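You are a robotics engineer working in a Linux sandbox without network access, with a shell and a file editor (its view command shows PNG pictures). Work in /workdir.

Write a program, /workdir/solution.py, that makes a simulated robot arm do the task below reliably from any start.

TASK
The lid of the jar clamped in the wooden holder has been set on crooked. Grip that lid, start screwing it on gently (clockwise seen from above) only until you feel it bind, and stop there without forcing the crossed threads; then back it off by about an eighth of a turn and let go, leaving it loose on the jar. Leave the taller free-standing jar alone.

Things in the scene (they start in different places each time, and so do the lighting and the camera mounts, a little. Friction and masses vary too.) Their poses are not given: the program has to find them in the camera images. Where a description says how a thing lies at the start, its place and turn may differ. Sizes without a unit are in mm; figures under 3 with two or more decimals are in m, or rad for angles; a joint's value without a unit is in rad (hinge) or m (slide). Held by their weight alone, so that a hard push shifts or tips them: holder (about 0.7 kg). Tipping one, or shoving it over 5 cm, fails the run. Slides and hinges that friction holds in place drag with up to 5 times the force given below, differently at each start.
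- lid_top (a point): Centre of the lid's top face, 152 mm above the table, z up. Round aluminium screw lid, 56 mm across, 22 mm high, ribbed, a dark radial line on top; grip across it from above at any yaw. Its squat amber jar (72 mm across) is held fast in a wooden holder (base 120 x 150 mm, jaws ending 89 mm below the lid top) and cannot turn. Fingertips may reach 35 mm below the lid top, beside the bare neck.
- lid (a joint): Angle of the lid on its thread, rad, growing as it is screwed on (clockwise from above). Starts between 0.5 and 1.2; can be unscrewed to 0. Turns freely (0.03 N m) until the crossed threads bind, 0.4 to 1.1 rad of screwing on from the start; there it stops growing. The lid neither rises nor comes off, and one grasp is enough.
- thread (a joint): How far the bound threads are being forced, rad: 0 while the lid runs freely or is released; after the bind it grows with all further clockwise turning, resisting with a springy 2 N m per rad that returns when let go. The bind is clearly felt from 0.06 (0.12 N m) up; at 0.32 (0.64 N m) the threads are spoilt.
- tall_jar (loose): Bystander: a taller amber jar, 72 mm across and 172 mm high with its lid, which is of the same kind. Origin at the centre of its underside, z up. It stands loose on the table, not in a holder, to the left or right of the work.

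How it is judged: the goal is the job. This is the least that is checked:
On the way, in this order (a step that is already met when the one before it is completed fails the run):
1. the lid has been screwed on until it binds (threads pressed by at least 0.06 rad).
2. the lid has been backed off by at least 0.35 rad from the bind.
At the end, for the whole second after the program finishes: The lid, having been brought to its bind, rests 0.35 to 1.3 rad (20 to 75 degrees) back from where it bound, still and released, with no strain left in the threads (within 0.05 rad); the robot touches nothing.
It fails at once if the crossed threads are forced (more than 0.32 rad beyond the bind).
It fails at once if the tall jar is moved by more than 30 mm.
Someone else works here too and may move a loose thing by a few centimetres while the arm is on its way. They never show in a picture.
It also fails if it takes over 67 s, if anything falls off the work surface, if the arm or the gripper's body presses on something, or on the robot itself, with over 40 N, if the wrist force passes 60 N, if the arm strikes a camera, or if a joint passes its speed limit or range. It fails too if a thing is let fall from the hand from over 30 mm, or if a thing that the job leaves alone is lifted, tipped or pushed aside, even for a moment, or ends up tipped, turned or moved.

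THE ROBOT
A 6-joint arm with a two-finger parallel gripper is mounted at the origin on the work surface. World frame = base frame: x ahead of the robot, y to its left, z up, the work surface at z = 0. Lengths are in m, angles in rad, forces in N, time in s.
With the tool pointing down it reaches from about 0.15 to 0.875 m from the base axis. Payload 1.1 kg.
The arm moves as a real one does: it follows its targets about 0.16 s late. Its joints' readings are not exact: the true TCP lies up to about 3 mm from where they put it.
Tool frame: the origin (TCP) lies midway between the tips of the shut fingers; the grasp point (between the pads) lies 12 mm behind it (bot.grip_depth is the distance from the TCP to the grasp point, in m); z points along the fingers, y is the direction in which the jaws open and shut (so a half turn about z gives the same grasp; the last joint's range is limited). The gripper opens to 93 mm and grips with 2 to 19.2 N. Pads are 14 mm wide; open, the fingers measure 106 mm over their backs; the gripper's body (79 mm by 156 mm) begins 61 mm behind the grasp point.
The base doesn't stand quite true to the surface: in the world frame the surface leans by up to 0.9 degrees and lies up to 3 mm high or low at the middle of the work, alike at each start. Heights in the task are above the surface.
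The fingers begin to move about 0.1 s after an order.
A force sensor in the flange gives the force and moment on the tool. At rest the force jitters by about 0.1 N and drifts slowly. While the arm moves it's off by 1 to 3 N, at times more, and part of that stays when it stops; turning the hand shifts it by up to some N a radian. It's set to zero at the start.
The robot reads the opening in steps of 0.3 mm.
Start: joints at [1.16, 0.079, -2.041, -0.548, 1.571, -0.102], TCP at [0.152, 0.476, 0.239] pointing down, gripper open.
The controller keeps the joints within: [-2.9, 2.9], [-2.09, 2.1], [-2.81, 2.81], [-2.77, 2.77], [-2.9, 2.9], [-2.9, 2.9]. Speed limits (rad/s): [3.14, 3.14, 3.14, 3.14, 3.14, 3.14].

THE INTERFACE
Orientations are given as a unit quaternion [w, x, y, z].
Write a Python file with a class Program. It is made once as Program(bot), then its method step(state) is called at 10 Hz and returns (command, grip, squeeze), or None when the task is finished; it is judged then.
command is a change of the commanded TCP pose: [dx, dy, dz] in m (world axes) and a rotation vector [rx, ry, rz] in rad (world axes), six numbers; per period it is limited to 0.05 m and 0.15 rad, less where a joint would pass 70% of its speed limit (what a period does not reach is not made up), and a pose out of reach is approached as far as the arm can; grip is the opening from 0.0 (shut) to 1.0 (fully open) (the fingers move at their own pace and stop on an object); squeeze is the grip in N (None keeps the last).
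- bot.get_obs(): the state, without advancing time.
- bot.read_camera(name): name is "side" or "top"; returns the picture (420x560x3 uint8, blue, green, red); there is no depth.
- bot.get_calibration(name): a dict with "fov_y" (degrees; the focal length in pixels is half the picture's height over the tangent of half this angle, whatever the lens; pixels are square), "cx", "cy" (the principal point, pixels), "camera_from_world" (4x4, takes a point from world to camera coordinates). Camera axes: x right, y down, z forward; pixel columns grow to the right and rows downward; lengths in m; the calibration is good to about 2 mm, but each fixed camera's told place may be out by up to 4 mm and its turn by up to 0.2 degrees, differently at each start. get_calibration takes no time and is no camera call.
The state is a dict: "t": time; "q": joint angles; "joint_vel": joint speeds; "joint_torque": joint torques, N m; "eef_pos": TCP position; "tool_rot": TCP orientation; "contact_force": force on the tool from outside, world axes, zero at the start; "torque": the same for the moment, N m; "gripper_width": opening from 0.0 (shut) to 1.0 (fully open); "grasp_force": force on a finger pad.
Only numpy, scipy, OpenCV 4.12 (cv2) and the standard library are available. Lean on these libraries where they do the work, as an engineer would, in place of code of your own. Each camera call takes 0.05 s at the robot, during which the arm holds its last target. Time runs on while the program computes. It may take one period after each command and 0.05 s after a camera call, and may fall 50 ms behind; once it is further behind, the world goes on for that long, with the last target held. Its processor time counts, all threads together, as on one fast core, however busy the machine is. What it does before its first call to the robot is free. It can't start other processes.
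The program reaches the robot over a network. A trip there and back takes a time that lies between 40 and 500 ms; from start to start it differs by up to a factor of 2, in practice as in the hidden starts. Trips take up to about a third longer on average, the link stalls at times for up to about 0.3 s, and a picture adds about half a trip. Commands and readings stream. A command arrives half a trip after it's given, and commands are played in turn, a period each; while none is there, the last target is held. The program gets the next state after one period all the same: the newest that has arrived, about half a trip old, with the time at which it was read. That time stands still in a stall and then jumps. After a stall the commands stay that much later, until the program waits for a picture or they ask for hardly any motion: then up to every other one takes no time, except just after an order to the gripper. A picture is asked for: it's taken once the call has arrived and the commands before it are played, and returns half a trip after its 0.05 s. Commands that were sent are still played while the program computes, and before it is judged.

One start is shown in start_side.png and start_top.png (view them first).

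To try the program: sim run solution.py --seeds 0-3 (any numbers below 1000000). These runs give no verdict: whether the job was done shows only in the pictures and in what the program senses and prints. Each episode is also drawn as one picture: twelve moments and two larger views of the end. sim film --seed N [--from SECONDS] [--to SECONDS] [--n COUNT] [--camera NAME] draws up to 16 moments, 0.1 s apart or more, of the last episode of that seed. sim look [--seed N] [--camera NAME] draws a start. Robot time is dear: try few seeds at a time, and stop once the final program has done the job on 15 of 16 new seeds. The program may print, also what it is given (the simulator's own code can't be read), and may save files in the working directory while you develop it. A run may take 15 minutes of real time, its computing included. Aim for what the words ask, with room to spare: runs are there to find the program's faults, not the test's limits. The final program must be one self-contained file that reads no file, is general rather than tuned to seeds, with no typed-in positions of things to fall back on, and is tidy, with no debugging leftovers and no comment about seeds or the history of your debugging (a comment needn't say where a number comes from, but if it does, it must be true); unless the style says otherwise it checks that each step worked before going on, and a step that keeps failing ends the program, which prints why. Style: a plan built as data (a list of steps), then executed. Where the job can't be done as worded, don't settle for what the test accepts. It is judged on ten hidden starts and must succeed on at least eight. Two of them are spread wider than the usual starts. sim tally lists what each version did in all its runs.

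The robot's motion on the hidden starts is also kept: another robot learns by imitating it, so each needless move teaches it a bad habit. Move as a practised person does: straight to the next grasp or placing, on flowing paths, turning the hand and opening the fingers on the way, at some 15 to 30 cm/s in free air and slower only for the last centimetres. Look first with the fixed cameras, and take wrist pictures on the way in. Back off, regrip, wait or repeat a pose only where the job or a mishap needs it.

View /workdir/start_side.png

View /workdir/start_top.png

```bash
cd /workdir; ls -la; sim --help; sim run --help; sim look --help; sim film --help; nproc
```

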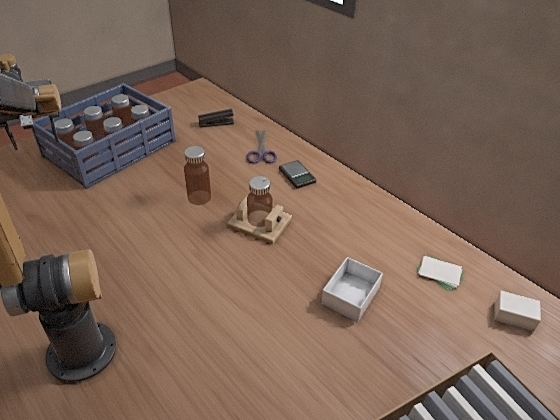

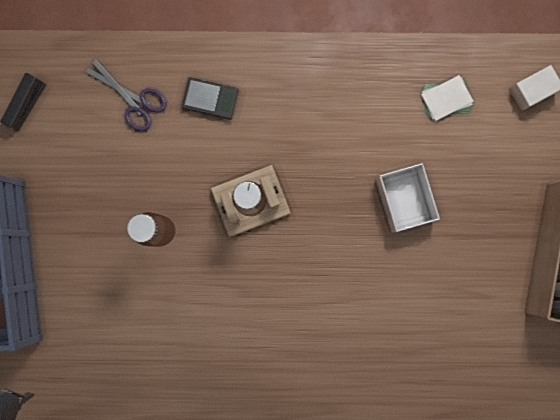

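```text
total 652
drwxr-xr-x  3 agent agent   4096 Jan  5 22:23 .
drwxr-xr-x 23 root  root    4096 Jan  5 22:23 ..
drwxr-xr-x  2 agent agent   4096 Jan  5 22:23 pics
-rw-r--r--  1 agent agent 350843 Jan  1  1970 start_side.png
-rw-r--r--  1 agent agent 301999 Jan  1  1970 start_top.png
usage: sim [-h] {run,look,film,tally} ...

positional arguments:
  {run,look,film,tally}

options:
  -h, --help            show this help message and exit
usage: sim run [-h] [--seeds SEEDS] [--film] program

positional arguments:
  program

options:
  -h, --help     show this help message and exit
  --seeds SEEDS
  --film
usage: sim look [-h] [--seed SEED] [--camera CAMERA]

options:
  -h, --help       show this help message and exit
  --seed SEED
  --camera CAMERA
usage: sim film [-h] [--seed SEED] [--from START] [--to STOP] [--n N]
                [--camera CAMERA]

options:
  -h, --help       show this help message and exit
  --seed SEED
  --from START
  --to STOP
  --n N
  --camera CAMERA
4
```

```bash
cd /workdir; ls pics; sim tally; sim look --seed 1; sim look --seed 2 --camera top; ls -la pics . ; python3 -c "import cv2,scipy,numpy;print(cv2.__version__,scipy.__version__,numpy.__version__)"; python3 -c "import matplotlib"
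```

```text
no runs yet
picture: /workdir/pics/look_1.png
picture: /workdir/pics/look_2.png
.:
total 652
drwxr-xr-x  3 agent agent   4096 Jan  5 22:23 .
drwxr-xr-x 23 root  root    4096 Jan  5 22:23 ..
drwxr-xr-x  2 agent agent   4096 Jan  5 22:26 pics
-rw-r--r--  1 agent agent 350843 Jan  1  1970 start_side.png
-rw-r--r--  1 agent agent 301999 Jan  1  1970 start_top.png

pics:
total 644
drwxr-xr-x 2 agent agent   4096 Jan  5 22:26 .
drwxr-xr-x 3 agent agent   4096 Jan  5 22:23 ..
-rw-r--r-- 1 agent agent 341345 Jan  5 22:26 look_1.png
-rw-r--r-- 1 agent agent 303689 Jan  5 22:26 look_2.png
4.12.0 1.16.1 2.3.5
Traceback (most recent call last):
  File "<string>", line 1, in <module>
    import matplotlib
ModuleNotFoundError: No module named 'matplotlib'
```

```bash
cd /workdir; mkdir -p data; cat > cap.py <<'E'
import numpy as np, cv2, pickle, time, os, hashlib
class Program:
    def __init__(s, bot):
        s.bot=bot
        o=bot.get_obs()
        d={n:(bot.read_camera(n),bot.get_calibration(n)) for n in ('top','side')}
        d['obs']=o
        k=hashlib.md5(d['top'][0].tobytes()).hexdigest()[:6]
        pickle.dump(d,open(f'data/{k}.pkl','wb'))
        print('KEY',k, bot.get_obs()['t'])
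    def step(s,st):
        return None
E
sim run cap.py --seeds 0-15 | tee cap.log
```

```text
seed 0: ran (1.64 s)
  peaks (forces smoothed over 0.04 s; joint_speed as a share of its limit): {'wrist_N': 0.03, 'joint_speed': 0.0}
  printed:
    KEY 8ec022 0.2667
seed 1: ran (1.66 s)
  peaks (forces smoothed over 0.04 s; joint_speed as a share of its limit): {'wrist_N': 0.03, 'joint_speed': 0.0}
  printed:
    KEY 018e34 0.325
seed 2: ran (1.72 s)
  peaks (forces smoothed over 0.04 s; joint_speed as a share of its limit): {'wrist_N': 0.03, 'joint_speed': 0.0}
  printed:
    KEY 02cb9b 0.3833
seed 3: ran (1.59 s)
  peaks (forces smoothed over 0.04 s; joint_speed as a share of its limit): {'wrist_N': 0.03, 'joint_speed': 0.0}
  printed:
    KEY bef6cd 0.25
seed 4: ran (1.56 s)
  peaks (forces smoothed over 0.04 s; joint_speed as a share of its limit): {'wrist_N': 0.03, 'joint_speed': 0.0}
  printed:
    KEY 8d6fa5 0.2417
seed 5: ran (1.82 s)
  peaks (forces smoothed over 0.04 s; joint_speed as a share of its limit): {'wrist_N': 0.03, 'joint_speed': 0.0}
  printed:
    KEY 2a34af 0.4917
seed 6: ran (1.6 s)
  peaks (forces smoothed over 0.04 s; joint_speed as a share of its limit): {'wrist_N': 0.03, 'joint_speed': 0.0}
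  printed:
    KEY 7cd518 0.2667
seed 7: ran (1.59 s)
  peaks (forces smoothed over 0.04 s; joint_speed as a share of its limit): {'wrist_N': 0.03, 'joint_speed': 0.0}
  printed:
    KEY 66d375 0.2583
seed 8: ran (1.58 s)
  peaks (forces smoothed over 0.04 s; joint_speed as a share of its limit): {'wrist_N': 0.03, 'joint_speed': 0.0}
  printed:
    KEY a20c18 0.25
seed 9: ran (1.65 s)
  peaks (forces smoothed over 0.04 s; joint_speed as a share of its limit): {'wrist_N': 0.03, 'joint_speed': 0.0}
  printed:
    KEY ac8604 0.3083
seed 10: ran (1.64 s)
  peaks (forces smoothed over 0.04 s; joint_speed as a share of its limit): {'wrist_N': 0.03, 'joint_speed': 0.0}
  printed:
    KEY 4f531c 0.3
seed 11: ran (1.54 s)
  peaks (forces smoothed over 0.04 s; joint_speed as a share of its limit): {'wrist_N': 0.03, 'joint_speed': 0.0}
  printed:
    KEY f002ac 0.2167
seed 12: ran (1.57 s)
  peaks (forces smoothed over 0.04 s; joint_speed as a share of its limit): {'wrist_N': 0.03, 'joint_speed': 0.0}
  printed:
    KEY b1165e 0.2417
seed 13: ran (1.67 s)
  peaks (forces smoothed over 0.04 s; joint_speed as a share of its limit): {'wrist_N': 0.03, 'joint_speed': 0.0}
  printed:
    KEY 827f53 0.3167
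seed 14: ran (1.67 s)
  peaks (forces smoothed over 0.04 s; joint_speed as a share of its limit): {'wrist_N': 0.03, 'joint_speed': 0.0}
  printed:
    KEY 61896f 0.325
seed 15: ran (1.66 s)
  peaks (forces smoothed over 0.04 s; joint_speed as a share of its limit): {'wrist_N': 0.03, 'joint_speed': 0.0}
  printed:
    KEY e2c742 0.325
16 run
```

```bash
cd /workdir; i=0; for k in $(grep KEY cap.log | awk '{print $2}'); do mv data/$k.pkl data/s$i.pkl; i=$((i+1)); done
cat > mont.py <<'E'
import pickle,numpy as np,cv2
np.set_printoptions(precision=4,suppress=True)
D=[pickle.load(open(f'data/s{i}.pkl','rb')) for i in range(16)]
for n in ('top','side'):
    cv2.imwrite(f'pics/m_{n}.png',np.vstack([np.hstack([D[r*4+c][n][0] for c in range(4)]) for r in range(4)]))
    for d in D[:3]:
        c=d[n][1]; print(n,{k:v for k,v in c.items() if k!='camera_from_world'}); print(np.linalg.inv(c['camera_from_world']))
print(D[0]['obs'])
E
python3 mont.py
```

View /workdir/pics/m_top.png

View /workdir/pics/m_side.png

```text
top {'fov_y': 41.43847274895715, 'cx': 280.08092524868795, 'cy': 209.427761645344}
[[-0.006  -0.9968  0.0797  0.4722]
 [-0.9999  0.0049 -0.0142  0.0113]
 [ 0.0138 -0.0798 -0.9967  1.2467]
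 [ 0.      0.      0.      1.    ]]
top {'fov_y': 41.43847274895715, 'cx': 280.08092524868795, 'cy': 209.427761645344}
[[-0.0202 -0.9958  0.0893  0.457 ]
 [-0.9997  0.0192 -0.0121  0.0214]
 [ 0.0103 -0.0895 -0.9959  1.2692]
 [ 0.      0.      0.      1.    ]]
top {'fov_y': 41.43847274895715, 'cx': 280.08092524868795, 'cy': 209.427761645344}
[[ 0.0148 -0.9964  0.084   0.4667]
 [-0.9992 -0.0179 -0.0366  0.0394]
 [ 0.0379 -0.0834 -0.9958  1.2721]
 [ 0.      0.      0.      1.    ]]
side {'fov_y': 46.57407417670105, 'cx': 274.33665786799395, 'cy': 211.80371502811636}
[[ 0.7499 -0.4237  0.5081 -0.0986]
 [-0.6613 -0.5022  0.5572 -0.7331]
 [ 0.0191 -0.7539 -0.6568  0.968 ]
 [ 0.      0.      0.      1.    ]]
side {'fov_y': 46.57407417670105, 'cx': 274.33665786799395, 'cy': 211.80371502811636}
[[ 0.7343 -0.4556  0.5032 -0.0992]
 [-0.6788 -0.4836  0.5526 -0.7184]
 [-0.0084 -0.7474 -0.6644  0.982 ]
 [ 0.      0.      0.      1.    ]]
side {'fov_y': 46.57407417670105, 'cx': 274.33665786799395, 'cy': 211.80371502811636}
[[ 0.7336 -0.4464  0.5123 -0.1036]
 [-0.6793 -0.5042  0.5333 -0.7155]
 [ 0.0203 -0.7392 -0.6731  1.0033]
 [ 0.      0.      0.      1.    ]]
{'t': 0.0, 'q': array([ 1.1597,  0.0792, -2.0417, -0.5476,  1.5708, -0.1023]), 'joint_vel': array([ 0.0007, -0.0004, -0.0013, -0.0004, -0.0014, -0.0002]), 'joint_torque': array([ 0.07  , -9.7342,  8.5474, -1.667 , -0.0004,  0.0015]), 'eef_pos': array([0.1517, 0.4758, 0.2376]), 'tool_rot': array([ 0.0006,  0.8074,  0.59  , -0.0011]), 'contact_force': array([0., 0., 0.]), 'torque': array([-0.    , -0.0005,  0.0003]), 'grasp_force': 0.0, 'gripper_width': 1.0011168384879725}
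```

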